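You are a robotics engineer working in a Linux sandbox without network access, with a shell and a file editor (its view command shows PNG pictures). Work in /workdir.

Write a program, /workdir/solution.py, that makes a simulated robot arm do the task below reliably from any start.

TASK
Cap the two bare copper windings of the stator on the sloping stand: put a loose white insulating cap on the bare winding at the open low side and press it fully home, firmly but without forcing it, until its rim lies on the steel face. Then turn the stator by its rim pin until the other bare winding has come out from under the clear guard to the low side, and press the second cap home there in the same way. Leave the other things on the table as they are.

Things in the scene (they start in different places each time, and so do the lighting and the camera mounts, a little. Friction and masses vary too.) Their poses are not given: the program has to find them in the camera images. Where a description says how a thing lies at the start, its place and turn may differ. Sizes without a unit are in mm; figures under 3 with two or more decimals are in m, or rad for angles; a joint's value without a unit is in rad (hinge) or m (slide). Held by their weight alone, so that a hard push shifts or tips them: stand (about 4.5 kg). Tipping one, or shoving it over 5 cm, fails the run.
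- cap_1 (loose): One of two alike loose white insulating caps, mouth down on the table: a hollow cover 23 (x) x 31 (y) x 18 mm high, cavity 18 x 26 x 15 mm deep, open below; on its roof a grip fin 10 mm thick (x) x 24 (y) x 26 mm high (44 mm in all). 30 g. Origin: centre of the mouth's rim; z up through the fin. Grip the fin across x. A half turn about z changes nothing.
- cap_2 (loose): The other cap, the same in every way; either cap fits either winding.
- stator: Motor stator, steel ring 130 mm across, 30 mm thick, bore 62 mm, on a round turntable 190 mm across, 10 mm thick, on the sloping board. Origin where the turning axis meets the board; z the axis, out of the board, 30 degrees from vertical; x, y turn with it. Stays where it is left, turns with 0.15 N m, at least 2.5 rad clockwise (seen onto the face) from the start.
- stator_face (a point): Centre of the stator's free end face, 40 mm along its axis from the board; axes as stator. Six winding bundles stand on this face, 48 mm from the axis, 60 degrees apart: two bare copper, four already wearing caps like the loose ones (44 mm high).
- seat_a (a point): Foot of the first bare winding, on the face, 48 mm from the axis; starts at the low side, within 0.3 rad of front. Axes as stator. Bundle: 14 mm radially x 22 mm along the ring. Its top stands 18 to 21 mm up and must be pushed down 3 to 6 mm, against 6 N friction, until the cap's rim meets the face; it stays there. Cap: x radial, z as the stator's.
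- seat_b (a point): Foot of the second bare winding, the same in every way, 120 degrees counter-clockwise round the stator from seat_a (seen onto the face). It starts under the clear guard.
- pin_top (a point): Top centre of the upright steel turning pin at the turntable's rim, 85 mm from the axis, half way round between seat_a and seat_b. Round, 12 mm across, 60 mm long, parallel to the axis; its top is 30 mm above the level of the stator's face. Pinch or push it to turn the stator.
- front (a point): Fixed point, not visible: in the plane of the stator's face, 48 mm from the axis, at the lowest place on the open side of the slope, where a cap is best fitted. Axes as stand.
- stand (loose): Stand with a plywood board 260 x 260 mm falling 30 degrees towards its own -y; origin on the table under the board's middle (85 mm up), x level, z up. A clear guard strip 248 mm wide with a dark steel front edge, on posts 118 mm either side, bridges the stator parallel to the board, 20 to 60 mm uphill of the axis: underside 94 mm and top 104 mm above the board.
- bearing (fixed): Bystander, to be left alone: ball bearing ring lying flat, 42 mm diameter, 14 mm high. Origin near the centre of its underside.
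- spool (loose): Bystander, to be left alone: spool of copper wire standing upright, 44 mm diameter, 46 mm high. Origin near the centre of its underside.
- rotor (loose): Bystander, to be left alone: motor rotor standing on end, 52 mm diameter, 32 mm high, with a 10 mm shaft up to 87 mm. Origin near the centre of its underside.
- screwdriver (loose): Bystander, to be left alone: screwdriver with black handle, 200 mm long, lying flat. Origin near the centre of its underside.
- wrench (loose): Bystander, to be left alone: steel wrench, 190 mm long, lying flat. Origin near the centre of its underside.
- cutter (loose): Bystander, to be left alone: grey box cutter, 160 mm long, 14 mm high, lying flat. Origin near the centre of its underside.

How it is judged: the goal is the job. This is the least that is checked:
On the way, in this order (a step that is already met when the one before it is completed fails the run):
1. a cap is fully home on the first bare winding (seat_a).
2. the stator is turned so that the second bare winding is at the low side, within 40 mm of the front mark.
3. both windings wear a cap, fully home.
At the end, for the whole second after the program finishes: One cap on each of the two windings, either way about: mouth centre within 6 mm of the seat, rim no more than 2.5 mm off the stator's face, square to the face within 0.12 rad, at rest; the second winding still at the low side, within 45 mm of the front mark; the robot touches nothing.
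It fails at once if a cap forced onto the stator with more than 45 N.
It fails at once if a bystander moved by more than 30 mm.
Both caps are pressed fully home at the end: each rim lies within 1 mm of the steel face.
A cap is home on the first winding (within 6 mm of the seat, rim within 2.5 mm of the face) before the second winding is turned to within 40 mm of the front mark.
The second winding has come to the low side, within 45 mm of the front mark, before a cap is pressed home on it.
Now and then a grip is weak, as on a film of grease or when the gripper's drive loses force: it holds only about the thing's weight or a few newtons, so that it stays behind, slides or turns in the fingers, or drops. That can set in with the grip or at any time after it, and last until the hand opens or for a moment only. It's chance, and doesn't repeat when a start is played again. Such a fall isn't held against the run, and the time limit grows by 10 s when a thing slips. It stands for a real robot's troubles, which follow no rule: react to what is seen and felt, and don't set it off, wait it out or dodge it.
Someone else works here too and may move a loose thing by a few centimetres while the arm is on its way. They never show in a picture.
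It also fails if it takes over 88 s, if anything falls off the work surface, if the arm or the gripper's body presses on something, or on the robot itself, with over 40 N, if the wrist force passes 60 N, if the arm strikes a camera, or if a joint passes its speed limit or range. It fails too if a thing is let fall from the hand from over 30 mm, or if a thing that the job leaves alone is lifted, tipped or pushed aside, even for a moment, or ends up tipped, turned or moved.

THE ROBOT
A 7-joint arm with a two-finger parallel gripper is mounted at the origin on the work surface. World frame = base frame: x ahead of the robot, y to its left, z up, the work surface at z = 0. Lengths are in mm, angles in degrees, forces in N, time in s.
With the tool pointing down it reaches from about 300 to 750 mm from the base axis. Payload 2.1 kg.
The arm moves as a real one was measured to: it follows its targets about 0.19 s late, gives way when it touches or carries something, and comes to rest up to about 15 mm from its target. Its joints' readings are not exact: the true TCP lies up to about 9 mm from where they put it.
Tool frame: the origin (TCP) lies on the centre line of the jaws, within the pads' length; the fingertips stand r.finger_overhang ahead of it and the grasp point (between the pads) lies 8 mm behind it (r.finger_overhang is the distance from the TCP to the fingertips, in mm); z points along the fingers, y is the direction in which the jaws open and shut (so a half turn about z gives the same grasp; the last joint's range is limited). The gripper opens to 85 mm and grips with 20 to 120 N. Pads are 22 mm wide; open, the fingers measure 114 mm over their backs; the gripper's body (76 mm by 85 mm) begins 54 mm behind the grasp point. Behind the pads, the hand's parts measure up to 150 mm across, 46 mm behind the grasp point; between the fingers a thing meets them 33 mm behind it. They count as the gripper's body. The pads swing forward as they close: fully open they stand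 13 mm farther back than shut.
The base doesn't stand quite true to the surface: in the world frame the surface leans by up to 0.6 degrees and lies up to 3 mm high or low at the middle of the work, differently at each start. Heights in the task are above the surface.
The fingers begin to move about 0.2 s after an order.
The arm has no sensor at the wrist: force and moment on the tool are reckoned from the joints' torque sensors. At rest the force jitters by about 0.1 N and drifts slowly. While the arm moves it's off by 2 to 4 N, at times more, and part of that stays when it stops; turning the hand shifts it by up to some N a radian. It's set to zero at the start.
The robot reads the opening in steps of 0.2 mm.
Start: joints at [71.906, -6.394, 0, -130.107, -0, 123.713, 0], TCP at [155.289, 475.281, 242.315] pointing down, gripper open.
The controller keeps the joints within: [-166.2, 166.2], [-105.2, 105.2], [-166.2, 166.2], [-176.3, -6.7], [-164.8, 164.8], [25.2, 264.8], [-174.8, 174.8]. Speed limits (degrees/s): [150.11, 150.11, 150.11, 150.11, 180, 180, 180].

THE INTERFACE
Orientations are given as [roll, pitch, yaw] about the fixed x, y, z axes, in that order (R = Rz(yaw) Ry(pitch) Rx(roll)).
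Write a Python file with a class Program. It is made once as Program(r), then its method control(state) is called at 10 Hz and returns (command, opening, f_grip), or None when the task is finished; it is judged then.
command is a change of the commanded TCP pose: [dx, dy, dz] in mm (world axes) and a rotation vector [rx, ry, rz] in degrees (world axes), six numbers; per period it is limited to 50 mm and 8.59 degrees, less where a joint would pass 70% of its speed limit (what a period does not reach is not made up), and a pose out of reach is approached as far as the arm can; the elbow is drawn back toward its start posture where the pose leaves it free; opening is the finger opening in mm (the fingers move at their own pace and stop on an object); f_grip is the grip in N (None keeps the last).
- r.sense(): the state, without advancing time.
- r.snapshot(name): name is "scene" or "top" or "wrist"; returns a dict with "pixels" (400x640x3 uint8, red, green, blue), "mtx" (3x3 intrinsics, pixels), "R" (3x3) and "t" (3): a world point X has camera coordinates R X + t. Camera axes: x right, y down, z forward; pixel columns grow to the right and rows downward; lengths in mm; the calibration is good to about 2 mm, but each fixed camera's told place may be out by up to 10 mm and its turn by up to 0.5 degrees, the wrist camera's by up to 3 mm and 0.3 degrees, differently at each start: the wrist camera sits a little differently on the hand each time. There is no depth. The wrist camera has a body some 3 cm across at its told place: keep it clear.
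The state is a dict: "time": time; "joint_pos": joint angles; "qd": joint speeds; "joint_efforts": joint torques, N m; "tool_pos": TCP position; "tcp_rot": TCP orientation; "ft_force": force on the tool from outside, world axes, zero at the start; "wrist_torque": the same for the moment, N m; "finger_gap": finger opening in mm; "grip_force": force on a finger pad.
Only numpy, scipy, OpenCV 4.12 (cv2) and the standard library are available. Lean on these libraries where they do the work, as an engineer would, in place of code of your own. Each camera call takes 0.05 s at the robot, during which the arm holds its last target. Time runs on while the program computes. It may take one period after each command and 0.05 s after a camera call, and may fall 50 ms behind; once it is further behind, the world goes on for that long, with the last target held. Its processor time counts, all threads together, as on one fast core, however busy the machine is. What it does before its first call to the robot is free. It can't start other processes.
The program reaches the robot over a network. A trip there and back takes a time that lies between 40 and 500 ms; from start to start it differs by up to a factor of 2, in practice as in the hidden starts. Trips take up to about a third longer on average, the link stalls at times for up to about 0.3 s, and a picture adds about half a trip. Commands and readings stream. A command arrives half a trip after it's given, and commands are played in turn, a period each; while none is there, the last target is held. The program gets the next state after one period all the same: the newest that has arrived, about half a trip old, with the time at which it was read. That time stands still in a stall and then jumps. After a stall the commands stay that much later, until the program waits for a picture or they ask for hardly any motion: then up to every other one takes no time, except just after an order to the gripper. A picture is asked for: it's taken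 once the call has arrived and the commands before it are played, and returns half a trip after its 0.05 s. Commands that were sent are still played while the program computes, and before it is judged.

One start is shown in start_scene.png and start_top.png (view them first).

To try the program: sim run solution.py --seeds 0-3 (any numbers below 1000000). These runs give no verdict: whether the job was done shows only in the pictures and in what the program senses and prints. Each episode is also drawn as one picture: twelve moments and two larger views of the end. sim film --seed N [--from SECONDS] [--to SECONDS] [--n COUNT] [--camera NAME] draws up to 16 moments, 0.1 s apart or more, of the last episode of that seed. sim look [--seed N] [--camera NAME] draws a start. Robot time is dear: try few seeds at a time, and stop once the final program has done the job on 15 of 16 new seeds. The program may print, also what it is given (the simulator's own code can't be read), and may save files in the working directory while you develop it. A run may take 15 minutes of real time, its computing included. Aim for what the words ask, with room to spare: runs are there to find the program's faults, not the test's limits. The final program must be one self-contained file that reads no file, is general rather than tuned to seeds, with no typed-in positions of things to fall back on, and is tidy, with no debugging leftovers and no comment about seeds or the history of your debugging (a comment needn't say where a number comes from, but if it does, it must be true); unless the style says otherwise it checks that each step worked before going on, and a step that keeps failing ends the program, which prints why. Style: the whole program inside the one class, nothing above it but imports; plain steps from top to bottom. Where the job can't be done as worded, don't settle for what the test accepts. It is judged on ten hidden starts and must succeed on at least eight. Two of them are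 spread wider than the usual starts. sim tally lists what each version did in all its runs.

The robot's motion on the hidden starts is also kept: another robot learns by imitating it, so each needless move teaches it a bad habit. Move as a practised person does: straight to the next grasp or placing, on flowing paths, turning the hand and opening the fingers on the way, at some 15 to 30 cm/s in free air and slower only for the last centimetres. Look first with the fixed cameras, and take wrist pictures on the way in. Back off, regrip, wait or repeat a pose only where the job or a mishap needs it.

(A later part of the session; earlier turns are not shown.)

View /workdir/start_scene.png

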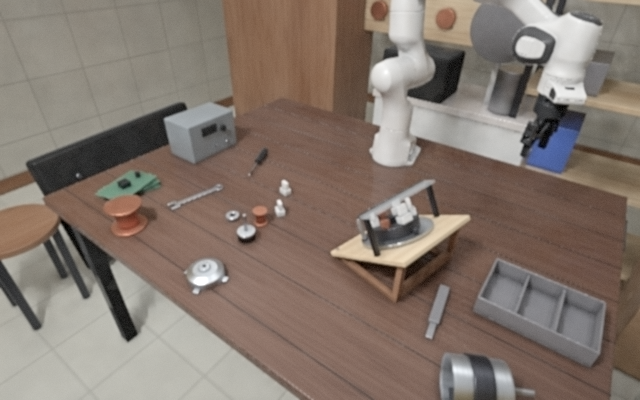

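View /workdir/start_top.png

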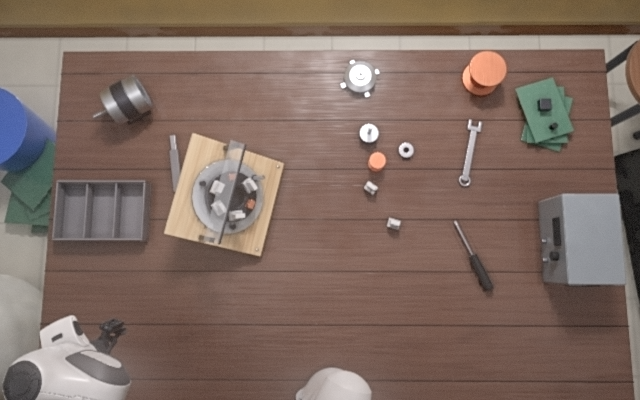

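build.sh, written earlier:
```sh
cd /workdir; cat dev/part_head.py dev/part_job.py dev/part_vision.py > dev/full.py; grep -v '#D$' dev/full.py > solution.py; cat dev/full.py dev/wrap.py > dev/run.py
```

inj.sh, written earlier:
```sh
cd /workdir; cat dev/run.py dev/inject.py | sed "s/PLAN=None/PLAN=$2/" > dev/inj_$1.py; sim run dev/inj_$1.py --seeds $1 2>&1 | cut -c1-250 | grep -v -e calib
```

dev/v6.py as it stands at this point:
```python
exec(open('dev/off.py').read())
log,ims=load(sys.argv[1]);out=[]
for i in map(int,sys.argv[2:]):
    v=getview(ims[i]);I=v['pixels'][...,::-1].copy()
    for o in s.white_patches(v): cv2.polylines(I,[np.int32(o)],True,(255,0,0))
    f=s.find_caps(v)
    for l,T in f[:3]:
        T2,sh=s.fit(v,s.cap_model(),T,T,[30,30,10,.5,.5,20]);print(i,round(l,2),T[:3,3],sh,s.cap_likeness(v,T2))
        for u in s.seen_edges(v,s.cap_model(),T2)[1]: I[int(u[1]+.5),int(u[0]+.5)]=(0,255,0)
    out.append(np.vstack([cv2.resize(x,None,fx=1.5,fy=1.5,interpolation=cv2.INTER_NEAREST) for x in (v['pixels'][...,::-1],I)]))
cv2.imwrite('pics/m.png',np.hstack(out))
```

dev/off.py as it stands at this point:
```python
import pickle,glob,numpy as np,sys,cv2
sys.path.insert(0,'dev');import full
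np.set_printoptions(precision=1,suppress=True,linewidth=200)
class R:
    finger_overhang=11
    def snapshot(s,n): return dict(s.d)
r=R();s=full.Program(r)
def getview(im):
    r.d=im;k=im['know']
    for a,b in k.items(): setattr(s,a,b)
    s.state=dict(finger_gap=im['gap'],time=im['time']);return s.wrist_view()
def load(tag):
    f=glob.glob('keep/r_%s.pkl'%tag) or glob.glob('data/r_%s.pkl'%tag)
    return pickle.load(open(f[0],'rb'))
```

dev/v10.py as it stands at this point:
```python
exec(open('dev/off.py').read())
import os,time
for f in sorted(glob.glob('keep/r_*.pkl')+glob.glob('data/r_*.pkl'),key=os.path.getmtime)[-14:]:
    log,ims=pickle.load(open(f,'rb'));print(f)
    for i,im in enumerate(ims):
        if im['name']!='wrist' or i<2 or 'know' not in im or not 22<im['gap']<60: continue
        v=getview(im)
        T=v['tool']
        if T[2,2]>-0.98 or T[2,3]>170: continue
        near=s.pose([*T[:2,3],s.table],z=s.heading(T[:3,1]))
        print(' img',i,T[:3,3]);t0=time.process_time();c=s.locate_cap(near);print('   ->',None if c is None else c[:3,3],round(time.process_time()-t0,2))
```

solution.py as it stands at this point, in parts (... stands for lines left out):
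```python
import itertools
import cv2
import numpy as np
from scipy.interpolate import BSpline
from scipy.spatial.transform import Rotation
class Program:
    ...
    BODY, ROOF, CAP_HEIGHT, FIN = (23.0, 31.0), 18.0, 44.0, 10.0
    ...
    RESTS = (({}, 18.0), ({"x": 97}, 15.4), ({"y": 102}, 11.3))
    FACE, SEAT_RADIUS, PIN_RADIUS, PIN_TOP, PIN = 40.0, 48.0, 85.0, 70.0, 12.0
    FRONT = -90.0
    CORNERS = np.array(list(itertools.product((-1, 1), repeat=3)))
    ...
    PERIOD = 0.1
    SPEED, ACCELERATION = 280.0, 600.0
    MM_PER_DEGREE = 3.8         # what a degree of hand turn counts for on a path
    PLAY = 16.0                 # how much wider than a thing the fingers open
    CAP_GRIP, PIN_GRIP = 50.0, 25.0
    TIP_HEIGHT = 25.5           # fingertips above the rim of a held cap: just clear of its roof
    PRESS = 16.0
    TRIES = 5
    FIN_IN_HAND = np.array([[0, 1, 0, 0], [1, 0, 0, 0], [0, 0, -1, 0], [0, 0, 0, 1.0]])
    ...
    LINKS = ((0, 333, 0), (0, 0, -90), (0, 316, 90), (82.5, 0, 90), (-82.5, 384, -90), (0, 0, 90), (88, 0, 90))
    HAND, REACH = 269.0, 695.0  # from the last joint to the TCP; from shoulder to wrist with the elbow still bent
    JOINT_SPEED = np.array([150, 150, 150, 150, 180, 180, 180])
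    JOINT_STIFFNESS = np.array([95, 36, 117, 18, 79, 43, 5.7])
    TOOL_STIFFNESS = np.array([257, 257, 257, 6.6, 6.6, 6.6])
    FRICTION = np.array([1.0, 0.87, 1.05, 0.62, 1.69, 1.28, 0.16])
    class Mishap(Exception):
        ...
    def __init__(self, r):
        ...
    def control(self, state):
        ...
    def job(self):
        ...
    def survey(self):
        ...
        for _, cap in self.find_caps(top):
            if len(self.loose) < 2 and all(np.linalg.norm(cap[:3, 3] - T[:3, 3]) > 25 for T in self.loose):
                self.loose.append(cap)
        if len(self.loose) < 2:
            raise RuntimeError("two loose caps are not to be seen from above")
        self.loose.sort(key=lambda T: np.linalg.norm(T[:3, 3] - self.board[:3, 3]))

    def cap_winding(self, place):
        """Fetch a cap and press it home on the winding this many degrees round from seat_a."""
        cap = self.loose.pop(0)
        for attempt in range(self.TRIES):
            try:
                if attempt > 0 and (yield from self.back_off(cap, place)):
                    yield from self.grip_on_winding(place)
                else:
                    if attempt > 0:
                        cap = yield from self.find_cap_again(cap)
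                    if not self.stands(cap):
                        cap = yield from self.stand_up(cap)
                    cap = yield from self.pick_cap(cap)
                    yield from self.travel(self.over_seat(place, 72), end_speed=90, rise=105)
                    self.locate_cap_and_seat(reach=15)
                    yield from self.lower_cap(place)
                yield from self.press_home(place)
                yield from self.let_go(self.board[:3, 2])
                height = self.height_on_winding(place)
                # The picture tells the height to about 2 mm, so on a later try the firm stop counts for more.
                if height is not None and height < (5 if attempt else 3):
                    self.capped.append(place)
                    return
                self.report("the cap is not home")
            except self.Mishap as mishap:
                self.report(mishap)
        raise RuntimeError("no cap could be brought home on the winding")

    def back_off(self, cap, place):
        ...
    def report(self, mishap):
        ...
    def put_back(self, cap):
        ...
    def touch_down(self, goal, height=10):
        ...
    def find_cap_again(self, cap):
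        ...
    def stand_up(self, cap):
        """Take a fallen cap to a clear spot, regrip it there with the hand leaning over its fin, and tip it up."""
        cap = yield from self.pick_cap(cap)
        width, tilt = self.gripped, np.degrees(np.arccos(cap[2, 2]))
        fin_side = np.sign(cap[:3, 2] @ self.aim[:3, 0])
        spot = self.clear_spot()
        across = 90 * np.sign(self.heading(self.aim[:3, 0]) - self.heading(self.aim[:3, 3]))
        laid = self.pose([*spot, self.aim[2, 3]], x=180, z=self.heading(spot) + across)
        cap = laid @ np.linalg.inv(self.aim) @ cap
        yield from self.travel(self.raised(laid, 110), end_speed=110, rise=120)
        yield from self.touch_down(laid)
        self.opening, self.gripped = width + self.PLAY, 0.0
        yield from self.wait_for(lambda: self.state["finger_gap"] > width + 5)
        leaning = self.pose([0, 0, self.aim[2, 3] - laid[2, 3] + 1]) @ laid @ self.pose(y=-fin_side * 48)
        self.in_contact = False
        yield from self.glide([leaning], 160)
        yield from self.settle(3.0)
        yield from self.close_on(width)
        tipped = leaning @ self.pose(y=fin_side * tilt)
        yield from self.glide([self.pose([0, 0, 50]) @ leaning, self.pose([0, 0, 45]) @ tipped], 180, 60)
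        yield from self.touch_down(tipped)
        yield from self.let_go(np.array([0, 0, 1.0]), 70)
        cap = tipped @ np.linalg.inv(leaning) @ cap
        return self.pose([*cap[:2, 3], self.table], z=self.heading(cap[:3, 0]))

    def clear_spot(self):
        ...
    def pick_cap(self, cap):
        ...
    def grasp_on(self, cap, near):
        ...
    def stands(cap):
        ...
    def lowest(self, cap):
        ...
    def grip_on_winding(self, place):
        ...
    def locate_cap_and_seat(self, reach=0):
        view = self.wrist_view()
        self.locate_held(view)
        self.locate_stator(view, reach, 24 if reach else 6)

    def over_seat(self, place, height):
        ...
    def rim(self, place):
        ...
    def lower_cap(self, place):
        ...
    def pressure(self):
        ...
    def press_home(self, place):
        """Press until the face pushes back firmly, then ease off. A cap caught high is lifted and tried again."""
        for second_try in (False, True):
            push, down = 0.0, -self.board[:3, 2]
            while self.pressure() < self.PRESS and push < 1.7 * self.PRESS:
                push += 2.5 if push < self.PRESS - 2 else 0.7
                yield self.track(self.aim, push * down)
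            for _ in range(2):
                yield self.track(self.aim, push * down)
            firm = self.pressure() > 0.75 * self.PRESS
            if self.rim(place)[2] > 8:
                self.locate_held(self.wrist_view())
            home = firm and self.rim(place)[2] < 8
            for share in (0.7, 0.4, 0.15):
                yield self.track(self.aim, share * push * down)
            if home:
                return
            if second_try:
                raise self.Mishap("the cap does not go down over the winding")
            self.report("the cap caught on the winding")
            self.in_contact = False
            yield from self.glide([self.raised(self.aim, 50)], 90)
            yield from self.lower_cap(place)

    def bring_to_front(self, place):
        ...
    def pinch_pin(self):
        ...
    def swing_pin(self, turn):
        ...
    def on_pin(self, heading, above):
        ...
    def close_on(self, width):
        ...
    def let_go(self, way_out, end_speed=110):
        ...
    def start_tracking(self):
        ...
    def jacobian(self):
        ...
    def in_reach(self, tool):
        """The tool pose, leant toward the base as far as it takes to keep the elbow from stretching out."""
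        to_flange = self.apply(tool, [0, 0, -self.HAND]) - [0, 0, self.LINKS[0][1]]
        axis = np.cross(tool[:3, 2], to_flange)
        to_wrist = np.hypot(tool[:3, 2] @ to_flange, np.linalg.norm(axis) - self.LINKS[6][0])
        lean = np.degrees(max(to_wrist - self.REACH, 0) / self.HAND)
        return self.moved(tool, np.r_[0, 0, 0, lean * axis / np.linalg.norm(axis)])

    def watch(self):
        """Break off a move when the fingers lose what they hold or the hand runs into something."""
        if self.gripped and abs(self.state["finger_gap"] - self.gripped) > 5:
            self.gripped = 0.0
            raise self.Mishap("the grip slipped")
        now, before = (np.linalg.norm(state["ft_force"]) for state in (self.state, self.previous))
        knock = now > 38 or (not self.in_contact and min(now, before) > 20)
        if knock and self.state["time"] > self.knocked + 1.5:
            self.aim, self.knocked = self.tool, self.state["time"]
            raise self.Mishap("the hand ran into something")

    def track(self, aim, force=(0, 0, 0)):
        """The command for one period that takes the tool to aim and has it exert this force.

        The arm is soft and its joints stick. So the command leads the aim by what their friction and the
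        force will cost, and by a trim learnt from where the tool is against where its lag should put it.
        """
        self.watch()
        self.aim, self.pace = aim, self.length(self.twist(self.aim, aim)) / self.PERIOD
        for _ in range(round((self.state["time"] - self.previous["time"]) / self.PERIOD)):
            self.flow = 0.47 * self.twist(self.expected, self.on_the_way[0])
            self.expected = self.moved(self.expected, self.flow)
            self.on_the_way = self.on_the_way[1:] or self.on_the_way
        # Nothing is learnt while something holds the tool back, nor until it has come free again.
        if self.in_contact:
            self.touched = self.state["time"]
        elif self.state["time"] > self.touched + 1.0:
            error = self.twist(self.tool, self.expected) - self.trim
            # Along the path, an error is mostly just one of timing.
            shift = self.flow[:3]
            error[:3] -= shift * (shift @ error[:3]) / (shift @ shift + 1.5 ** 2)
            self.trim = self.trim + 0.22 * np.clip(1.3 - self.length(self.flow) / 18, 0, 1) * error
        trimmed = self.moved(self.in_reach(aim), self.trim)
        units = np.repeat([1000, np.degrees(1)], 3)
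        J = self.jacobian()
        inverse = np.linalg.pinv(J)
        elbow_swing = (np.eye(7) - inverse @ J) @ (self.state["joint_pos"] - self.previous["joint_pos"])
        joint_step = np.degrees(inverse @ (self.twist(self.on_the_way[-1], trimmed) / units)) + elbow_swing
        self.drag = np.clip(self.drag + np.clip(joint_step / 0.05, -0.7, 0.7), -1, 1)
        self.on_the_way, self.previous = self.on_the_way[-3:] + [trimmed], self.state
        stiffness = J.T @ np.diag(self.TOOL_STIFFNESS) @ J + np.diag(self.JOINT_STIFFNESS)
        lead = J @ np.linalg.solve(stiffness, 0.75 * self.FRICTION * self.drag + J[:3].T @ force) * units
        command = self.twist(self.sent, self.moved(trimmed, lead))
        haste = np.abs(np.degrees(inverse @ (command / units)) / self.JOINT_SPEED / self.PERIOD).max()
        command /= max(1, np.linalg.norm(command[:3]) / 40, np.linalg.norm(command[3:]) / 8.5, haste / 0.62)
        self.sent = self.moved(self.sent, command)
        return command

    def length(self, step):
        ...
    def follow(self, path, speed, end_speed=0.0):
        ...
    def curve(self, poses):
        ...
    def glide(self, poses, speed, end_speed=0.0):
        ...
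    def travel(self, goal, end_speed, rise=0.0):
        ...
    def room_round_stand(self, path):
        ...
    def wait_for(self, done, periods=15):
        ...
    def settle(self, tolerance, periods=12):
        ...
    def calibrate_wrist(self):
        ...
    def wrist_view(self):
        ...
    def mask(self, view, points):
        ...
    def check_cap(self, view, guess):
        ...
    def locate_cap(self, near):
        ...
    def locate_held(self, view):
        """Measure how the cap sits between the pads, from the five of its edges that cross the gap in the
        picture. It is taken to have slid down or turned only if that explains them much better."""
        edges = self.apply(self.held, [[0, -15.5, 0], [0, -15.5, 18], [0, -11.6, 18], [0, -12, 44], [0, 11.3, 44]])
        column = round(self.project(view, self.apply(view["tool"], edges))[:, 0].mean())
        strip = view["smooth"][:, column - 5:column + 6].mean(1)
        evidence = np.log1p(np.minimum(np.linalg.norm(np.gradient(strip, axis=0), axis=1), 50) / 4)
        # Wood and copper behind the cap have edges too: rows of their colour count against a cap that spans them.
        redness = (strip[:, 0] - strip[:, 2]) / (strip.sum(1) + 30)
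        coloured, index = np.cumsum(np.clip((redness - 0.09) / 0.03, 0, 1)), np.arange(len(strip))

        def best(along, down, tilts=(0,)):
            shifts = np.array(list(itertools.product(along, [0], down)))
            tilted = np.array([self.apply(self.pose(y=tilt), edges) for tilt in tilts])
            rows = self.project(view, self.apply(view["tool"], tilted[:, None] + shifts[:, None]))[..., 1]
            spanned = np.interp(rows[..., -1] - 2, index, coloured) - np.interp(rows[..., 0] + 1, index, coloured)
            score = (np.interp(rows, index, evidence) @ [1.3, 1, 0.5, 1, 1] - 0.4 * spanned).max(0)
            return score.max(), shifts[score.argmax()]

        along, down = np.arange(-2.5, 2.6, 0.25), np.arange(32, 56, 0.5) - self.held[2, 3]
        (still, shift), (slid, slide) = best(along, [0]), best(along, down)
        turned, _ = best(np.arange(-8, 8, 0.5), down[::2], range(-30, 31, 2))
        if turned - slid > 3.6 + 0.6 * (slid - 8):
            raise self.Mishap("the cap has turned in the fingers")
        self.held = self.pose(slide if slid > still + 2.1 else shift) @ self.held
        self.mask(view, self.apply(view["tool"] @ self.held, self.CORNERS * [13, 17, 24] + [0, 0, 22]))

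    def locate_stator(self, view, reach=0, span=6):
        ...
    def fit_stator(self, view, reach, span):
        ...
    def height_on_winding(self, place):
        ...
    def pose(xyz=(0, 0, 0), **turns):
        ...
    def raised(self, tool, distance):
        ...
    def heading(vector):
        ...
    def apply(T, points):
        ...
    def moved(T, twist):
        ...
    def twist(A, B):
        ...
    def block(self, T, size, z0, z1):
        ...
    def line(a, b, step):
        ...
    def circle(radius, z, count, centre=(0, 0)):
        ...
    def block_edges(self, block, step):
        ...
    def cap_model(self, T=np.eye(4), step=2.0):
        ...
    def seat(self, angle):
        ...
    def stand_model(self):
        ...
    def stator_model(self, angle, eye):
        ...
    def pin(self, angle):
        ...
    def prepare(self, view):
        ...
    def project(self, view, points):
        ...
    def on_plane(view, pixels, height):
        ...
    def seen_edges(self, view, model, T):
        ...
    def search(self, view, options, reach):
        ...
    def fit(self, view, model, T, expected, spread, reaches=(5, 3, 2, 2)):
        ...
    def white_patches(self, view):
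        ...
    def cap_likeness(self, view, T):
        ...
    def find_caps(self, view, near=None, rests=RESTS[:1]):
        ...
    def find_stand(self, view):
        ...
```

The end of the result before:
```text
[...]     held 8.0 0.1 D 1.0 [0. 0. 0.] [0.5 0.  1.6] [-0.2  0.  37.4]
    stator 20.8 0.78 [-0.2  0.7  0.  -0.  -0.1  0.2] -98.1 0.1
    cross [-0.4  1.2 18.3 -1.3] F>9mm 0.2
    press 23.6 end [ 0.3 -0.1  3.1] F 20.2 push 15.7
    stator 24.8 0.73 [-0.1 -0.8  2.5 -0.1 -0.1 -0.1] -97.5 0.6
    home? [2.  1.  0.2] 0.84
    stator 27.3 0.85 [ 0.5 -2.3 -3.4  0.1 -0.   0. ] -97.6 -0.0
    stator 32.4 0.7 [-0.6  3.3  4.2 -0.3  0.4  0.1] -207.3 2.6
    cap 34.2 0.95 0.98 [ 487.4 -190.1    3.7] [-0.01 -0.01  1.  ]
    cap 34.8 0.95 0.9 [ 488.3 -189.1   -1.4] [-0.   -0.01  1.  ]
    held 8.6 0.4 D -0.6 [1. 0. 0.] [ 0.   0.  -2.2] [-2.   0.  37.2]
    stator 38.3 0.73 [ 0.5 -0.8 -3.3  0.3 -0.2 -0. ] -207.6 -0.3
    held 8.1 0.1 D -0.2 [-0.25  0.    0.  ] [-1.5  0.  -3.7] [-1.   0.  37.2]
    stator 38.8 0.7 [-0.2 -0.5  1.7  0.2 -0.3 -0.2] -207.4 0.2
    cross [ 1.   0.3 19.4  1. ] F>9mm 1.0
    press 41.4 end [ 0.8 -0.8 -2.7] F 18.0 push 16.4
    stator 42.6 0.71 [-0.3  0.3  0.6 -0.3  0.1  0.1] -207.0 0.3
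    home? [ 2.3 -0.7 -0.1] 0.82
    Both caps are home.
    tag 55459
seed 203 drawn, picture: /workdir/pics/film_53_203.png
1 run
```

```bash
cd /workdir && python3 - <<'E'
p='dev/part_job.py';t=open(p).read()
def rep(a,b):
    global t
    assert t.count(a)==1,a
    t=t.replace(a,b)
rep('''        self.locate_held(view)
        self.locate_stator(view, reach''','''        if not self.locate_held(view):
            raise self.Mishap("the cap has turned in the fingers")
        self.locate_stator(view, reach''')
rep('''        if turned - slid > 3.6 + 0.6 * (slid - 8):
            raise self.Mishap("the cap has turned in the fingers")
''','')
rep('''[13, 17, 24] + [0, 0, 22]))
''','''[13, 17, 24] + [0, 0, 22]))
        return turned - slid < 3.6 + 0.6 * (slid - 8)
''')
rep('''picture. It is taken to have slid down or turned only if that explains them much better."""''','''picture. It is taken to have slid down or turned only if that explains them much better.
        Returns whether it is still square to the fingers."""''')
rep('''        # Nothing is learnt while something holds the tool back, nor until it has come free again.
        if self.in_contact:
            self.touched = self.state["time"]
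        elif self.state["time"] > self.touched + 1.0:
''','''        if self.is_free():
''')
rep('''        self.watch()
''','''        if self.in_contact:
            self.touched = self.state["time"]
        self.watch()
''')
rep("(not self.in_contact and min(now, before) > 20)","(self.is_free() and min(now, before) > 20)")
rep('''    def watch(self):''','''    def is_free(self):
        """Whether the tool has had time to come away from what it was last meant to touch."""
        return self.state["time"] > self.touched + 1.0

    def watch(self):''')
open(p,'w').write(t)
E
sh dev/build.sh
cat > dev/v13.py <<'E'
exec(open('dev/off.py').read())
for tag in ('55459','53954','69954','28881'):
  for f in ('keep/r_%s.pkl'%tag,):
    log,ims=pickle.load(open(f,'rb'))
    for k in range(30,len(log)):
        if log[k][5] and not log[k-1][5] and 9<log[k][0]['finger_gap']<11:
            A=log[k][4];out=[]
            for l in log[k-24:k+3]:
                st=l[0];T=s.pose(st['tool_pos'],**dict(zip('xyz',st['tcp_rot'])))
                out.append([*s.apply(np.linalg.inv(A)@T,[0,0,35])-[0,0,35],*s.apply(np.linalg.inv(A)@l[4],[0,0,35])-[0,0,35]])
            o=np.array(out);o[:,[2,5]]=8.5-o[:,[2,5]];print(tag,k)
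            for n,c in zip(('along','radial','h','aimal','aimrad','aimh'),o.T): print('%6s'%n,' '.join('%5.1f'%x for x in c))
E
python3 dev/v13.py
```

```text
55459 79
 along  52.8  48.6  41.8  33.1  22.7  13.3   6.8   1.5  -3.3 -11.4 -11.6  -9.1  -6.1  -1.5  -0.2   0.8   1.0   0.7   0.1  -0.1   0.2   0.6   0.8   0.6   0.1  -0.2  -0.1
radial 155.1 134.8 109.0  84.7  60.0  37.0  17.7   2.5  -8.7 -18.6 -17.2 -12.4  -4.9   5.6   6.7   5.9   3.9   2.0   0.9   0.4   0.4   0.7   1.2   1.2   0.7   0.2   0.4
     h 117.1 115.9 112.8 109.4 105.9 102.2  97.6  91.4  83.7  67.1  63.0  59.2  53.9  41.0  38.4  36.4  33.6  29.8  26.2  24.8  24.9  24.6  22.8  20.0  16.9  13.9  11.5
 aimal  21.5  13.7   6.8   1.0  -3.7  -7.4  -9.6 -10.4  -6.1  -2.6  -1.0  -0.7  -0.3  -0.1  -0.0  -0.0  -0.0  -0.0  -0.0  -0.0  -0.0  -0.0  -0.0  -0.0  -0.0  -0.0  -0.0
aimrad  79.6  56.4  35.7  17.9   3.2  -8.3 -15.5 -17.9 -10.2  -3.7  -0.6  -0.1  -0.0  -0.0  -0.0  -0.0  -0.0  -0.0   0.0   0.0   0.0   0.0   0.0   0.0   0.0   0.0   0.0
  aimh 111.4 108.0 103.6  98.3  91.9  84.1  74.6  64.8  59.4  52.5  45.9  41.5  37.5  33.4  29.4  26.0  26.0  26.0  23.5  21.0  18.5  16.0  13.5  11.0   8.5   6.0   3.5
55459 141
 along  30.4  28.9  27.3  25.1  23.1  21.3  19.6  17.8  16.1  15.4  15.3  14.0  12.1   9.7   7.0   4.6   2.6   1.0  -0.3  -0.9  -1.1  -1.1  -0.9  -0.1   0.5   0.5   0.4
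radial -19.0 -14.8 -11.2  -8.5  -6.1  -3.9  -2.2  -0.8   0.2   0.1   0.2   0.6   0.8   0.4  -0.4  -1.2  -1.5  -1.5  -1.2  -0.4   0.9   2.0   2.5   3.2   3.7   3.7   3.6
     h  76.7  76.0  74.9  73.6  71.9  69.8  67.2  64.3  61.0  52.3  49.6  46.2  41.2  35.0  28.7  22.7  17.2  12.6  10.0   9.5  10.2  10.8  10.7  10.3  10.1  10.1  10.1
 aimal  21.5  19.6  17.9  16.4  15.0  13.8  12.6  11.6   9.7   8.0   6.3   4.8   3.4   2.1   1.1   0.7   0.7   0.7   0.7   0.7   0.7   0.7   0.7   0.7  -0.0  -1.1  -2.4
aimrad  -4.7  -2.5  -0.7   0.7   1.8   2.7   3.3   3.5   3.2   2.9   2.6   2.5   2.3   2.2   2.2   2.2   2.2   2.2   2.2   2.2   2.2   2.2   2.2   2.2   0.0  -3.7  -9.4
  aimh  72.7  70.8  68.7  66.2  63.3  60.1  56.1  51.1  45.3  39.4  33.5  27.5  21.5  15.5  10.6   8.4   8.4   8.4   8.4   8.4   8.4   8.4   8.4   8.4   8.5   8.7   8.9
53954 135
 along  32.1  30.7  29.3  28.1  26.8  25.0  23.1  21.5  19.9  18.3  16.5  15.4  15.2  14.1  12.2  10.0   7.4   5.3   3.9   2.9   2.1   1.3   0.7   0.2  -0.1  -0.1  -0.2
radial -36.7 -31.5 -26.0 -20.4 -15.3 -11.8  -8.9  -6.2  -3.6  -1.9  -0.6  -0.4  -0.4   0.2   0.9   1.2   1.1   1.1   1.7   2.3   2.4   2.0   2.1   2.3   2.7   2.7   2.6
     h  77.0  76.8  76.4  75.7  74.7  73.4  71.8  69.7  66.9  64.2  60.8  50.0  47.7  45.0  40.9  35.9  30.0  23.8  17.3  12.0   8.6   7.4   7.4   7.6   7.8   7.8   7.8
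 aimal  23.3  21.5  19.8  18.2  16.8  15.5  14.3  13.2  12.1  11.1   9.4   7.9   6.4   5.0   3.7   2.5   1.6   1.2   1.2   1.2   1.2   1.2   1.2   1.2   0.0  -1.9  -4.4
aimrad -16.0 -12.1  -8.6  -5.7  -3.3  -1.4   0.2   1.3   2.1   2.4   2.4   2.4   2.3   2.3   2.2   2.2   2.2   2.2   2.2   2.2   2.2   2.2   2.2   2.2   0.0  -3.6  -9.4
  aimh  76.2  75.1  73.4  71.4  69.0  66.3  63.3  59.8  55.5  50.3  44.4  38.6  32.7  26.8  20.9  15.0  10.4   8.3   8.3   8.3   8.3   8.3   8.3   8.3   8.5   8.8   9.3
69954 147
 along  33.5  31.5  29.6  27.7  25.7  23.3  21.2  19.3  17.7  16.3  14.1  13.7  12.5  10.3   8.0   6.2   5.3   5.0   4.7   4.1   3.2   1.8   0.7  -0.2  -0.1  -0.1  -0.1
radial -25.9 -21.8 -17.9 -14.4 -11.5  -8.5  -6.1  -4.0  -2.2  -0.3   0.6   0.2  -0.3  -0.4  -0.6  -0.7  -0.4  -0.0   0.2   0.5   1.1   2.2   3.3   3.8   3.5   3.5   3.6
     h  77.6  77.2  76.3  75.0  73.5  71.3  68.9  66.2  63.2  59.9  51.9  49.1  46.0  41.6  35.8  29.2  22.3  15.8  10.5   7.3   6.8   7.6   8.5   9.1   9.3   9.3   9.3
 aimal  22.8  20.7  18.9  17.3  15.8  14.4  13.2  12.1  11.0   9.3   7.7   6.2   4.8   3.5   2.3   1.4   1.0   1.0   1.0   1.0   1.0   1.0   1.0   1.0  -0.0  -1.6  -3.6
aimrad -10.4  -7.2  -4.5  -2.3  -0.6   0.8   1.8   2.5   2.7   2.6   2.5   2.4   2.3   2.3   2.2   2.2   2.2   2.2   2.2   2.2   2.2   2.2   2.2   2.2   0.0  -3.9  -9.9
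  aimh  74.8  73.1  71.0  68.7  66.0  63.0  59.6  55.5  50.4  44.6  38.7  32.9  27.0  21.1  15.2  10.4   8.3   8.3   8.3   8.3   8.3   8.3   8.3   8.3   8.5   8.8   9.1
28881 197
 along  18.1  16.7  15.6  14.6  11.1  10.1   9.0   7.4   5.9   4.1   2.6   1.4   0.7   0.3   0.1  -0.3  -0.7  -1.1  -1.4  -1.6  -1.8  -1.9  -2.0  -2.1  -2.3  -2.4  -2.4
radial  -6.1  -3.0  -0.3   1.6   3.0   2.9   2.8   3.0   3.2   3.2   3.3   3.7   4.2   5.1   5.5   5.7   5.8   5.9   5.9   6.0   6.1   6.2   6.2   6.1   5.9   5.8   5.7
     h  77.3  74.7  71.8  68.7  59.5  57.0  54.5  49.6  43.3  36.2  29.2  22.6  17.4  13.2  12.2  12.7  13.1  13.2  12.8  12.0  11.1  10.2   9.3   8.7   8.6   8.6   8.6
 aimal  13.2  12.1  11.1   9.5   8.0   6.5   5.1   3.8   2.6   1.7   1.3   1.3   1.3   1.3   1.3   1.3   1.3   1.3   1.3   1.3   1.3   1.3   1.3   1.3  -0.0  -2.0  -4.6
aimrad  -0.6   0.2   0.5   0.9   1.3   1.6   1.9   2.0   2.1   2.2   2.2   2.2   2.2   2.2   2.2   2.2   2.2   2.2   2.2   2.2   2.2   2.2   2.2   2.2   0.0  -3.7  -9.4
  aimh  61.3  57.0  51.8  45.8  39.7  33.6  27.6  21.5  15.3  10.5   8.3   8.3   8.3   8.3   8.3   8.3   8.3   8.3   8.3   8.3   8.3   8.3   8.3   8.3   8.5   8.8   9.3
28881 242
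 along  20.6  23.1  24.9  25.2  24.5  23.3  21.9  20.3  18.6  16.8  14.7  12.4  12.6  11.5   9.1   5.1   1.3  -1.2  -2.1  -2.1  -0.9  -0.6  -0.8  -0.8  -0.7  -0.7  -0.8
radial -32.5 -34.4 -33.8 -30.8 -26.2 -20.7 -15.4 -10.9  -7.3  -4.7  -2.4  -1.3  -1.4  -0.4   0.4   0.3  -0.4  -0.6  -0.2   0.2   1.7   2.7   3.0   3.3   3.4   3.4   3.4
     h  65.0  67.8  70.4  72.6  73.9  74.0  73.1  71.3  69.0  66.1  62.6  49.9  46.9  44.6  41.2  35.0  28.1  20.7  13.9  11.1   7.2   6.9   7.1   7.4   7.7   7.7   7.7
 aimal  19.4  18.7  17.8  16.9  15.9  14.9  13.8  12.7  11.5  10.4   8.2   6.3   4.5   2.9   1.5   0.4  -0.0  -0.0  -0.0  -0.0  -0.0  -0.0  -0.0  -0.0  -0.0   0.2   0.8
aimrad -25.0 -19.2 -13.4  -8.8  -5.3  -2.6  -0.6   0.9   1.7   2.0   2.0   2.0   2.1   2.1   2.1   2.1   2.1   2.1   2.1   2.1   2.1   2.1   2.1   2.1   0.0  -4.1 -10.2
  aimh  71.3  72.7  73.2  72.5  70.8  68.2  64.7  60.2  54.6  48.8  42.5  36.1  29.7  23.2  16.6  11.0   8.5   8.5   8.5   8.5   8.5   8.5   8.5   8.5   8.5   8.5   8.4
```

```bash
cd /workdir && cat > dev/v14.py <<'E'
exec(open('dev/off.py').read())
import os
seen=set()
for f in sorted(glob.glob('data/r_*.pkl')+glob.glob('keep/r_*.pkl'),key=os.path.getmtime)[::-1]:
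    log,ims=pickle.load(open(f,'rb'));tag=int(ims[0]['t'][0]*1000)%100000
    if tag in seen or 'know' not in ims[0] or len(ims)<8: continue
    seen.add(tag);a=ims[0]['know']['board'];b=ims[-1]['know']['board']
    top=s.prepare(ims[0]);s.board=a;s.table=0
    caps=[T[:3,3] for l,T in s.find_caps(top)[:3]]
    v=getview(ims[3]);c=s.locate_cap(s.pose([*v['tool'][:2,3],0],z=s.heading(v['tool'][:3,1])))
    print('RES',tag,a[:3,3],s.twist(a,b),'cap',None if c is None else min([c[:3,3]-p for p in caps],key=np.linalg.norm),top['eye'])
    for k in range(30,len(log)):
        if log[k][5] and not log[k-1][5] and log[k][0]['finger_gap']<10.5 and log[k][4][2,2]>-.9 and abs(s.twist(log[k][4],log[k-3][4])[3:]).max()<.01 and s.length(s.twist(log[k][4],log[k-3][4]))>5:
            A=log[k][4];out=[]
            for l in log[k-14:k+3]:
                st=l[0];T=s.pose(st['tool_pos'],**dict(zip('xyz',st['tcp_rot'])))
                out.append([*s.apply(np.linalg.inv(A)@T,[0,0,35])-[0,0,35]])
            o=np.array(out);o[:,2]=8.5-o[:,2];j=np.abs(o[:,2]-19).argmin()
            for n,c in zip(('along','radial'),o.T): print('RES %6s'%n,' '.join('%5.1f'%x for x in c),'| %.1f'%c[j])
E
python3 dev/v14.py | grep RES | cut -c5-
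```

```text
55459 [568.8 268.6  84.4] [  4.9 -22.8  -3.   -1.   -0.    0.2] cap [  4.5 -25.1   2.1] [ 323.6   57.1 1397.3]
 along -16.7 -16.9 -14.6 -11.2  -6.1  -4.5  -2.5  -0.7   0.3   0.5   0.2   0.5   0.9   1.1   1.1   1.6   2.0 | 1.1
radial -17.9 -16.5 -12.1  -3.9   6.4   7.4   6.4   4.2   1.9   0.6   0.5   0.5   0.9   1.6   1.7   1.4   1.2 | 1.7
 along   1.1  -1.9  -2.0  -1.6  -1.4  -1.4  -1.9  -2.0  -1.1  -0.7   0.3   0.2   0.6   1.3   1.2   0.8   0.4 | 1.2
radial   2.3   3.5   3.8   3.6   3.0   2.1   1.4   1.2   0.9   0.6  -0.3  -0.4  -0.2  -0.2  -0.4  -0.4  -0.3 | -0.4
 along  -3.8  -2.9  -2.8  -1.6  -0.4  -0.7  -0.9  -0.1   0.7   0.8   0.5   0.5   0.5   0.3  -0.0  -0.6  -1.1 | 0.3
radial  10.4  -1.7  -1.3   0.1   1.8   3.4   3.1   2.1   1.1   0.2  -0.3  -0.2   0.5   1.0   1.1   0.6  -0.2 | 1.0
69954 [655.2 168.   84.8] [  6.2 -13.4  -4.4  -0.9   0.2   0.5] cap [  5.9 -15.1   0.3] [ 319.7    5.5 1405.1]
 along -13.8  -9.0  -8.2  -5.8  -3.2   0.4   1.0   1.2   1.4   1.6   1.8   1.8   1.8   1.6   1.4   1.2   1.0 | 1.6
radial   1.4  -8.5  -7.3  -4.0  -0.1   3.6   3.3   2.1   0.7  -0.0   0.3   0.7   0.5   0.2  -0.4  -0.8  -0.9 | 0.2
 along  -3.2  -3.0  -2.1  -1.2  -0.9  -0.9  -0.1   0.7   1.0   0.8   0.3   0.2   0.2   0.2   0.1   0.1   0.0 | 0.2
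radial  -2.4  -2.0  -0.2   1.9   4.6   4.8   3.9   2.4   0.8  -0.3  -0.6  -0.5  -0.1   0.2   0.5   0.5   0.5 | 0.2
28881 [638.3 111.8  84.6] [ -8.  -13.4  -6.9  -1.2   0.3   0.2] cap [ -5.7 -16.   -0.1] [ 340.2   22.3 1400. ]
 along  -3.8   8.5   9.3   9.9   7.6   0.6   0.1   0.1   0.1   0.1   0.2   0.3   0.1  -0.0  -0.2  -0.3  -0.3 | -0.0
radial  -4.6 -10.4  -9.7  -6.6  -2.4   2.6   2.3   1.8   1.0   0.3  -0.1  -0.1   0.1   0.3   0.4   0.3   0.2 | 0.3
 along  -1.1   0.3   0.6   0.7   1.4   2.0   2.2   2.2   1.4   1.4   1.3   1.2   1.2   0.9   0.2  -0.6  -1.2 | 0.2
radial   0.1   1.7   2.8   2.3   2.0   1.5   0.9   0.9  -0.7  -0.7  -0.2   0.5   0.4   0.3   0.4   0.3   0.2 | 0.4
53954 [516.9 189.7  84.2] [  1.8 -13.5  -6.3  -0.4   0.3   0.1] cap [  2.9 -12.1  -5. ] [ 326.9   34.6 1386.6]
 along -25.8  -7.8  -8.3  -5.8  -3.6  -2.0  -2.0  -1.0   0.3   1.2   1.4   1.9   2.0   1.6   1.4   1.1   0.9 | 1.6
radial  32.5 -15.1 -13.9 -10.9  -6.4   3.4   3.7   2.6   0.6  -0.6  -0.9  -0.7   0.4   1.5   1.4   1.3   1.2 | 1.5
 along   0.9   0.7   1.1   0.8  -0.7  -0.5  -0.0   0.2   0.1  -0.3  -0.8  -0.8  -0.6  -0.5  -0.4  -0.3  -0.2 | -0.5
radial  -3.3  -2.7  -0.7   1.8   4.7   4.7   4.1   3.0   1.6   0.5   0.0   0.1   0.3   0.6   0.6   0.3   0.1 | 0.6
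16869 [612.3 224.   85. ] [ 14.6 -12.6  -5.3  -0.5   0.   -0.1] cap [ 13.1 -11.8  -2.3] [ 318.7   20.4 1382.7]
 along   2.7   2.4   1.8   2.0   3.0   3.0   2.6   2.1   1.6   1.3   1.6   1.4   0.5  -0.8  -1.5  -1.8  -1.8 | -0.8
radial  -0.9  -1.9  -3.4  -2.4  -1.8  -1.2  -1.0  -1.0  -1.0  -0.7  -0.4  -0.2  -0.0   0.0   0.0   0.1   0.1 | 0.0
 along  41.2  27.7  16.5  -2.5  -4.3  -3.5  -2.9  -2.6  -1.4  -0.3   0.2   0.3   0.4   0.5   0.6   0.6   0.6 | 0.5
radial  44.6  26.2  11.4  -8.5  -8.1  -5.1   1.3   1.9   1.6   0.4  -0.6  -1.2  -1.3  -1.0  -0.7  -0.4  -0.2 | -1.0
84262 [605.1 172.3  84.5] [ 6.2  6.6 -3.8 -0.6  0.3  0.1] cap [ 5.6  5.1 -3.6] [ 337.2   21.1 1382.3]
 along -12.6 -11.9  -9.5  -5.6  -2.4   0.2   0.5   1.5   1.8   1.0  -0.0  -0.9  -1.2  -1.1  -0.6  -0.5  -0.7 | -1.1
radial   3.7   3.6   4.2   3.1   1.2  -4.4  -4.6  -2.9  -0.7   0.7   1.4   1.6   1.0   0.5   0.6   1.0   1.1 | 0.5
 along -10.9  -3.3  -3.1  -1.3   0.7   0.5   0.5   1.1   1.3   0.9   0.2  -0.4  -0.6  -0.5  -0.5  -0.6  -0.8 | -0.5
radial  31.0   1.5   1.9   2.1   2.1   3.3   3.3   2.6   1.8   1.1   0.6   0.4   0.3   0.4   0.6   0.8   0.9 | 0.4
55953 [537.5 314.2  86.7] [-10.1 -21.4  -3.7  -0.8   0.1   0.9] cap [12.1 -2.2 -0.9] [ 327.8   21.1 1415.9]
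 along   0.1   0.1   0.8   1.9   2.6   2.5   2.3   1.7   0.8  -0.2  -0.6  -0.3   0.2   0.4   0.8   1.1   1.4 | 0.8
radial -12.5 -11.3  -7.5  -1.0  10.1  10.5   7.8   3.3  -1.3  -3.7  -3.5  -1.9  -0.0   1.3   1.7   1.7   1.5 | 1.7
 along  -4.5  -4.2  -3.4  -2.8  -2.6  -2.5  -2.2  -1.5   0.1   1.6   2.8   3.0   2.5   1.2  -0.2  -1.3  -1.8 | -0.2
radial  -7.9  -5.6  -2.8  -0.4   0.9   1.8   2.2   2.2   1.8   1.3   0.9   0.6  -0.9  -2.8  -3.7  -3.7  -3.0 | -3.7
 along -10.4 -10.0  -9.6 -10.1 -10.3  -9.1  -5.7  -2.4  -0.8  -0.2  -0.0  -0.0   1.0   1.4   1.6   1.8   2.0 | 1.6
radial  -3.7  -1.5   1.1   3.0   3.1   3.3   2.9   2.3   1.7   1.3   1.2   1.1   0.9   0.5   0.3   0.4   0.4 | 0.3
 along  -0.5  -2.2  -2.5  -2.6  -2.8  -3.1  -3.1  -1.9  -0.2   1.8   2.4   2.4   1.7   0.4  -0.5  -0.6  -0.1 | -3.1
radial  -2.4  -2.8  -2.1  -0.9  -0.1   0.8   1.2   0.9   0.7   1.1   1.7   1.1  -0.4  -2.3  -3.3  -3.2  -2.6 | 1.2
 along   5.3   3.9   1.6  -2.4  -2.6  -2.0  -1.3  -0.8  -1.4  -2.2  -2.0  -1.6  -0.6  -0.3  -0.4  -0.5  -0.6 | -0.3
radial   0.6   2.0   3.3   2.6   1.9   1.9   2.1   2.1   1.7   1.3   1.1   0.7   0.8   0.8   0.7   0.7   0.8 | 0.8
92924 [635.9 103.   84.6] [ 0.9 -5.5 -7.9 -1.2 -0.8  0. ] cap [ 1.5 -1.2 -4.2] [ 317.8   49.7 1388.4]
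 along -41.5 -27.3  -4.5  -3.7  -4.1  -3.1  -2.2  -2.0  -1.8  -1.7  -1.6  -1.5  -1.3  -1.1  -0.8  -0.6  -0.4 | -1.3
radial   5.9   0.6  -2.5  -2.0  -1.8  -0.6  -0.7  -1.1  -1.5  -2.2  -2.8  -2.7  -1.9  -0.4   1.1   1.2   1.1 | -1.9
 along -12.4  -3.3  -3.2  -2.5  -1.6   0.1   0.5   1.0   1.1   0.9   0.6   0.2  -0.0  -0.1  -0.1  -0.1  -0.1 | -0.1
radial   7.5  -4.0  -3.4  -2.3  -0.7   1.3   1.1   0.4  -0.1  -0.3  -0.1   0.2   0.4   0.5   0.4   0.3   0.2 | 0.5
5749 [514.1 190.7  84.6] [-11.2 -16.1  -7.8  -0.4   0.3  -0. ] cap [-13.2 -15.1  -3.9] [ 344.8   23.9 1385. ]
 along   6.5   5.2   2.7  -2.3  -2.4  -1.6  -0.8  -0.5  -0.5  -0.6  -0.5   0.1   0.3   0.1  -0.2  -0.6  -0.9 | -0.2
radial -14.7 -11.6  -5.8   6.7   7.7   6.8   4.8   2.6   1.3   0.9   0.7   1.0   1.2   1.1   0.7   0.3   0.1 | 0.7
 along -16.6 -17.8 -18.9 -19.9 -18.2 -16.1 -15.2 -13.9 -10.8  -8.3  -7.0  -6.4  -5.8  -5.0  -4.1  -3.0  -1.9 | -5.8
radial  -2.4  -2.3  -2.2  -2.1  -1.4  -1.0  -0.7   0.0   1.5   2.2   2.3   2.0   1.7   1.5   1.4   1.2   1.0 | 1.7
41475 [599.4 254.3  85.5] [  2.9 -22.   -8.6  -0.8  -0.8  -0.4] cap [  1.1 -20.   -4.5] [ 313.9   39.1 1392.7]
 along   5.5   4.6   3.6   1.7  -1.3  -1.2  -0.5   0.2   0.7   0.9   0.6   0.3  -0.0  -0.3  -0.5  -0.6  -0.5 | -0.3
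radial -17.7 -14.6  -8.3  -1.0   5.3   4.6   3.6   2.2   0.2  -2.0  -3.0  -2.7  -1.9  -1.0  -0.3   0.1   0.3 | -1.0
 along  -3.8  -3.2  -1.6  -0.1   0.3   0.5   1.3   1.8   1.7   1.1   0.5   0.1  -0.3  -0.5  -0.6  -0.5  -0.5 | -0.6
radial  -0.9   0.2   1.9   4.3   5.5   4.6   3.2   2.0   0.6  -0.3  -0.5  -0.2   0.1   0.3   0.2   0.1  -0.0 | 0.2
15921 [570.4 289.7  84.1] [ 1.5 -6.6 -2.3 -0.3 -0.1  0.4] cap [ 3.  -5.8 -2. ] [ 317.6    7.8 1410.4]
 along -10.5  -8.1  -5.2  -0.8  -0.1   0.6   0.7   0.4  -0.2  -0.4   0.2   0.8   1.0   0.7  -0.0  -0.8  -1.4 | -0.0
radial  -1.0   0.3   2.3   6.0   5.9   4.8   3.3   1.9   1.1   1.3   1.4   1.6   1.5   1.1   0.5  -0.4  -0.9 | 0.5
 along  -4.6  -3.7  -2.3  -0.9  -1.7  -1.7  -1.2  -0.5  -0.2  -0.5  -1.0  -0.4   0.4   0.8   0.8   0.6   0.1 | 0.8
radial  -0.3   0.4   1.7   3.3   5.0   4.7   4.1   3.0   1.6   0.5   0.1   0.4   1.1   1.5   1.3   0.8  -0.1 | 1.3
9037 [553.9 105.1  84.1] [ 0.9 -1.8 -5.4 -0.8  0.2  0.3] cap [ 2.   1.5 -1. ] [ 318.3   33.7 1418.7]
 along  -3.2  -2.4  -0.3   2.1   2.4   2.5   2.4   2.1   1.3   1.1   1.0   0.6  -0.0  -0.5  -0.6  -0.6  -0.5 | -0.5
radial  -1.3  -0.3   1.1   1.0   1.3   1.3   0.4  -0.8  -1.3  -1.0  -0.2   0.3   0.3   0.1  -0.1  -0.3  -0.3 | 0.1
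 along   2.4   2.2   0.9  -1.2  -1.4  -1.1  -1.1  -1.2  -1.6  -1.8  -1.9  -1.2  -0.4  -0.2   0.1   0.2   0.2 | -0.2
radial  -2.1   0.3   2.6   3.8   3.6   3.4   3.0   2.3   0.9  -0.3  -0.5  -0.1   0.9   0.9   0.2  -0.3  -0.3 | 0.9
42854 [508.  259.8  83.8] [  3.1 -15.7  -6.3  -2.2  -0.2  -0.4] cap [ -2.5 -18.    0.3] [ 335.7   44.1 1390.6]
 along   0.5   0.8   0.7  -1.4  -1.5  -0.9  -0.3  -0.1  -0.3  -0.7  -0.6  -0.4  -0.4  -0.4  -0.4  -0.4  -0.3 | -0.4
radial -15.9 -11.4  -4.9   6.3   8.1   7.5   5.6   3.3   1.4   0.4   0.2   0.3   0.3   0.4   0.5   0.5   0.5 | 0.4
34131 [631.6 263.6  84.9] [  2.7 -16.4  -4.7  -1.2  -0.4  -0.1] cap [  1.9 -19.5   3.5] [ 310.6   41.  1386.2]
 along  -5.3  -5.3  -4.1  -2.0   0.3   0.1   0.2   0.4   0.2  -0.2  -0.4  -0.2   0.2   0.4   0.3   0.2   0.2 | 0.4
radial -13.0 -11.8  -8.7  -3.2   6.3   7.1   5.9   3.6   1.2   0.3   0.4   1.2   1.1   1.1   1.0   0.9   0.9 | 1.1
 along  -4.4  -4.2  -3.7  -1.9  -1.3  -0.9  -0.3  -0.1  -0.3  -0.0   0.3   0.5   0.4   0.1  -0.2  -0.7  -0.9 | -0.2
radial  -1.3  -1.1   0.3   2.6   2.9   3.1   2.8   1.9   1.1   0.4   0.3   0.2  -0.0   0.1   0.6   1.0   0.9 | 0.6
4203 [596.7  89.5  85.4] [ 0.3 -1.8 -8.  -0.9 -1.6 -0.5] cap [-11.8  23.9  -5.9] [ 327.1    4.3 1413.8]
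 along  -0.7  -0.9  -1.9  -2.4  -2.0  -0.6   0.6   1.0   0.9   0.8   0.6   0.4   0.2  -0.2  -0.7  -1.1  -1.1 | -0.7
radial   4.0   3.2   1.2  -0.8  -1.7  -2.4  -2.4  -1.9  -1.2  -0.6  -0.1   0.2   0.5   0.7   0.8   0.8   0.8 | 0.8
 along -12.6 -11.8 -10.4  -9.0  -7.8  -6.6  -5.2  -2.3  -1.6  -0.5   0.5   0.3  -0.4  -0.5  -0.7  -0.7  -0.4 | -0.4
radial  -1.0  -0.6   0.6   1.8   3.1   3.9   4.4   3.8   3.4   2.2   0.9  -0.5  -0.6   0.4   1.4   1.3   0.5 | -0.6
49329 [552.8 206.6  83.9] [-10.4 -17.4  -2.5  -0.4   0.3   0.2] cap [-28.6 -45.8  -2. ] [ 345.7   28.3 1414.1]
 along   1.3   1.0   0.6   0.2   0.5   1.1   1.2   0.6  -0.3  -1.1  -1.3  -0.5  -0.0   0.0  -0.2  -0.5  -0.7 | 0.0
radial -15.3 -11.3  -5.0   6.7   7.7   6.5   4.4   2.3   0.9   0.3   0.4   0.6   0.7   0.9   1.1   1.2   1.2 | 0.9
 along   3.0  -6.5  -7.6  -6.3  -4.8  -1.7  -0.9  -0.1   0.8   1.5   1.8   1.8   1.8   1.5   1.6   1.6   1.6 | 1.5
radial  28.1   0.4   0.5   1.5   2.1   0.6   0.2   0.3   0.1  -0.8  -1.9  -2.6  -2.2  -1.2  -0.1   0.4   0.5 | -1.2
```

```bash
cd /workdir && python3 - <<'E'
p='dev/part_job.py';t=open(p).read()
def rep(a,b):
    global t
    assert t.count(a)==1,a
    t=t.replace(a,b)
rep('''                    cap = yield from self.pick_cap(cap)
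                    yield from self.travel(self.over_seat''','''                    expected, cap = cap, (yield from self.pick_cap(cap))
                    if attempt == 0 and not self.capped:
                        self.correct_survey(cap[:2, 3] - expected[:2, 3])
                    yield from self.travel(self.over_seat''')
rep('''    def cap_winding(self, place):''','''    def correct_survey(self, error):
        """The overhead camera misplaces all things alike: shift them by its error at the first cap,
        unless that is so large that the cap must have been moved."""
        if np.linalg.norm(error) < 28:
            shift = self.pose([*error, 0])
            self.board, self.loose = shift @ self.board, [shift @ cap for cap in self.loose]

    def cap_winding(self, place):''')
open(p,'w').write(t)
E
sh dev/build.sh; cat > dev/v15.py <<'E'
exec(open('dev/off.py').read())
import os,io,contextlib,time
rng=np.random.default_rng(0);seen=set();bad=0;n=0;ts=[]
for f in sorted(glob.glob('data/r_*.pkl')+glob.glob('keep/r_*.pkl'),key=os.path.getmtime)[::-1]:
    log,ims=pickle.load(open(f,'rb'));tag=int(ims[0]['t'][0]*1000)%100000
    if tag in seen or 'know' not in ims[0] or len(ims)<8: continue
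    seen.add(tag);im=next(i for i in ims if i['name']=='wrist' and i['gap']<12)
    for k in range(6):
      with contextlib.redirect_stdout(io.StringIO()):
        v=getview(im);s.locate_held(v);B=s.board;A=s.angle;a=rng.uniform(0,7);m=rng.uniform(22,42)
        s.board=s.pose([m*np.cos(a),m*np.sin(a),6])@B;s.angle=A+rng.uniform(-4,4);t=time.process_time()
        try: s.locate_stator(v,15,24)
        except RuntimeError: pass
        ts.append(time.process_time()-t)
      e=s.twist(B,s.board);n+=1
      if np.abs(e[:3]).max()>3 or abs(s.angle-A)>2: bad+=1;print(tag,round(m),e,s.angle-A)
print(bad,n,np.percentile(ts,[50,90]))
E
OMP_NUM_THREADS=1 python3 dev/v15.py; sh dev/inj.sh 203 "[(1,5,0,0)]"
```

```text
0 96 [0.1 0.2]
seed 203: ran (33.35 s, 0.13 s of it while the program computed)
  peaks (forces smoothed over 0.04 s; joint_speed as a share of its limit): {'wrist_N': 21.3, 'joint_speed': 0.45}; upsets: ['cap_1 was moved 23 mm at 3.7 s']
  printed:
    cap 3.0 0.96 0.78 [553.4 -45.3   5.3] [-0.01 -0.    1.  ]
    cap 3.7 0.96 0.88 [552.8 -44.8   2.1] [-0. -0.  1.]
    held 8.2 0.3 D 0.9 [-0.25  0.    0.  ] [0.5 0.  1.4] [-2.2  0.  33.6]
    stator 6.8 0.76 [ 0.8  2.3 -5.6 -0.8  0.2  0.1] -98.5 -0.5
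    held 7.7 0.3 D 1.5 [0. 0. 0.] [0.8 0.  1.4] [-2.5  0.  33.6]
    stator 7.3 0.83 [-0.1  0.4  0.4 -0.1  0.   0.1] -98.2 0.3
    cross [-0.7  2.2 18.8 10.5] F>9mm 13.8
    press 9.5 end [-0.8  2.  18.2] F 20.9 push 7.5
    held 7.4 0.2 D 2.5 [0.5 0.  0. ] [-0.2  0.  -1.6] [-2.5  0.  33.6]
    At 9.9 s the cap caught on the winding.
    held 6.9 0.1 D 1.7 [-0.25  0.    0.  ] [0.2 0.  1.4] [-2.   0.  33.6]
    stator 10.8 0.75 [-5.   0.4  0.8  0.  -0.   0. ] -98.1 0.1
    cross [-0.4 -0.  20.4  0.3] F>9mm 0.7
    press 13.2 end [ 0.3 -0.8  4.4] F 22.4 push 15.0
    stator 14.3 0.72 [-0.   0.   1.6 -0.1 -0.1 -0. ] -97.5 0.6
    home? [2.  1.5 0.5] 0.91
    stator 16.6 0.87 [ 0.5 -2.3 -3.7 -0.2  0.   0. ] -97.6 -0.1
    stator 21.8 0.74 [-0.6  3.3  3.9 -0.2  0.6  0.1] -208.2 2.1
    cap 23.8 0.95 0.89 [ 487.3 -190.7    2.3] [-0.   -0.01  1.  ]
    cap 24.4 0.95 0.84 [ 487.6 -188.7    0. ] [-0.   -0.01  1.  ]
    held 8.4 0.1 D -0.3 [1. 0. 0.] [1.5 0.  1.1] [-3.   0.  36.9]
    stator 27.9 0.74 [ 0.4 -1.  -2.4  0.5 -0.4 -0.1] -208.5 -0.4
    held 8.0 0.1 D 0.0 [0. 0. 0.] [0.  0.  0.1] [-2.   0.  36.9]
    stator 28.4 0.69 [-0.2 -0.2  0.9  0.  -0.2 -0.1] -208.3 0.3
    cross [ 0.8 -0.2 18.6 -1.5] F>9mm -0.1
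    press 30.8 end [ 0.2 -0.7 -0.8] F 17.6 push 15.7
    stator 31.9 0.76 [-0.2 -0.1  1.1 -0.2 -0.   0.1] -208.1 0.2
    home? [ 2.1 -0.3 -0.1] 0.81
    Both caps are home.
    tag 55459
seed 203 drawn, picture: /workdir/pics/film_54_203.png
1 run
```

```bash
cd /workdir && sed -i 's/if self.rim(place)\[2\] > 8:/if self.rim(place)[2] > 10:/; s/home = firm and self.rim(place)\[2\] < 8/home = firm and self.rim(place)[2] < 10/' dev/part_job.py && sh dev/build.sh && awk 'length>120{print FNR": "length}' solution.py; sim run solution.py --seeds 210-214 2>&1 | cut -c1-260
```

```text
seed 210: ran (32.37 s, 0.12 s of it while the program computed)
  peaks (forces smoothed over 0.04 s; joint_speed as a share of its limit): {'wrist_N': 21.29, 'joint_speed': 0.44}; upsets: ['cap_1 was moved 23 mm at 21.3 s']
  printed:
    Both caps are home.
seed 211: ran (31.78 s, 0.21 s of it while the program computed)
  peaks (forces smoothed over 0.04 s; joint_speed as a share of its limit): {'wrist_N': 20.19, 'joint_speed': 0.39}; upsets: ['cap_1 was moved 22 mm at 3.7 s']
  printed:
    Both caps are home.
seed 212: ran (30.42 s, 0.24 s of it while the program computed)
  peaks (forces smoothed over 0.04 s; joint_speed as a share of its limit): {'wrist_N': 19.66, 'joint_speed': 0.43}
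  printed:
    Both caps are home.
seed 213: ran (31.07 s, 0.16 s of it while the program computed)
  peaks (forces smoothed over 0.04 s; joint_speed as a share of its limit): {'wrist_N': 19.65, 'joint_speed': 0.43}
  printed:
    Both caps are home.
seed 214: ran (30.46 s, 0.15 s of it while the program computed)
  peaks (forces smoothed over 0.04 s; joint_speed as a share of its limit): {'wrist_N': 19.65, 'joint_speed': 0.41}; upsets: ['cap_1 was moved 24 mm at 2.8 s']
  printed:
    Both caps are home.
seed 210 drawn, picture: /workdir/pics/film_59_210.png
seed 211 drawn, picture: /workdir/pics/film_59_211.png
seed 212 drawn, picture: /workdir/pics/film_59_212.png
seed 213 drawn, picture: /workdir/pics/film_59_213.png
seed 214 drawn, picture: /workdir/pics/film_59_214.png
5 run
```

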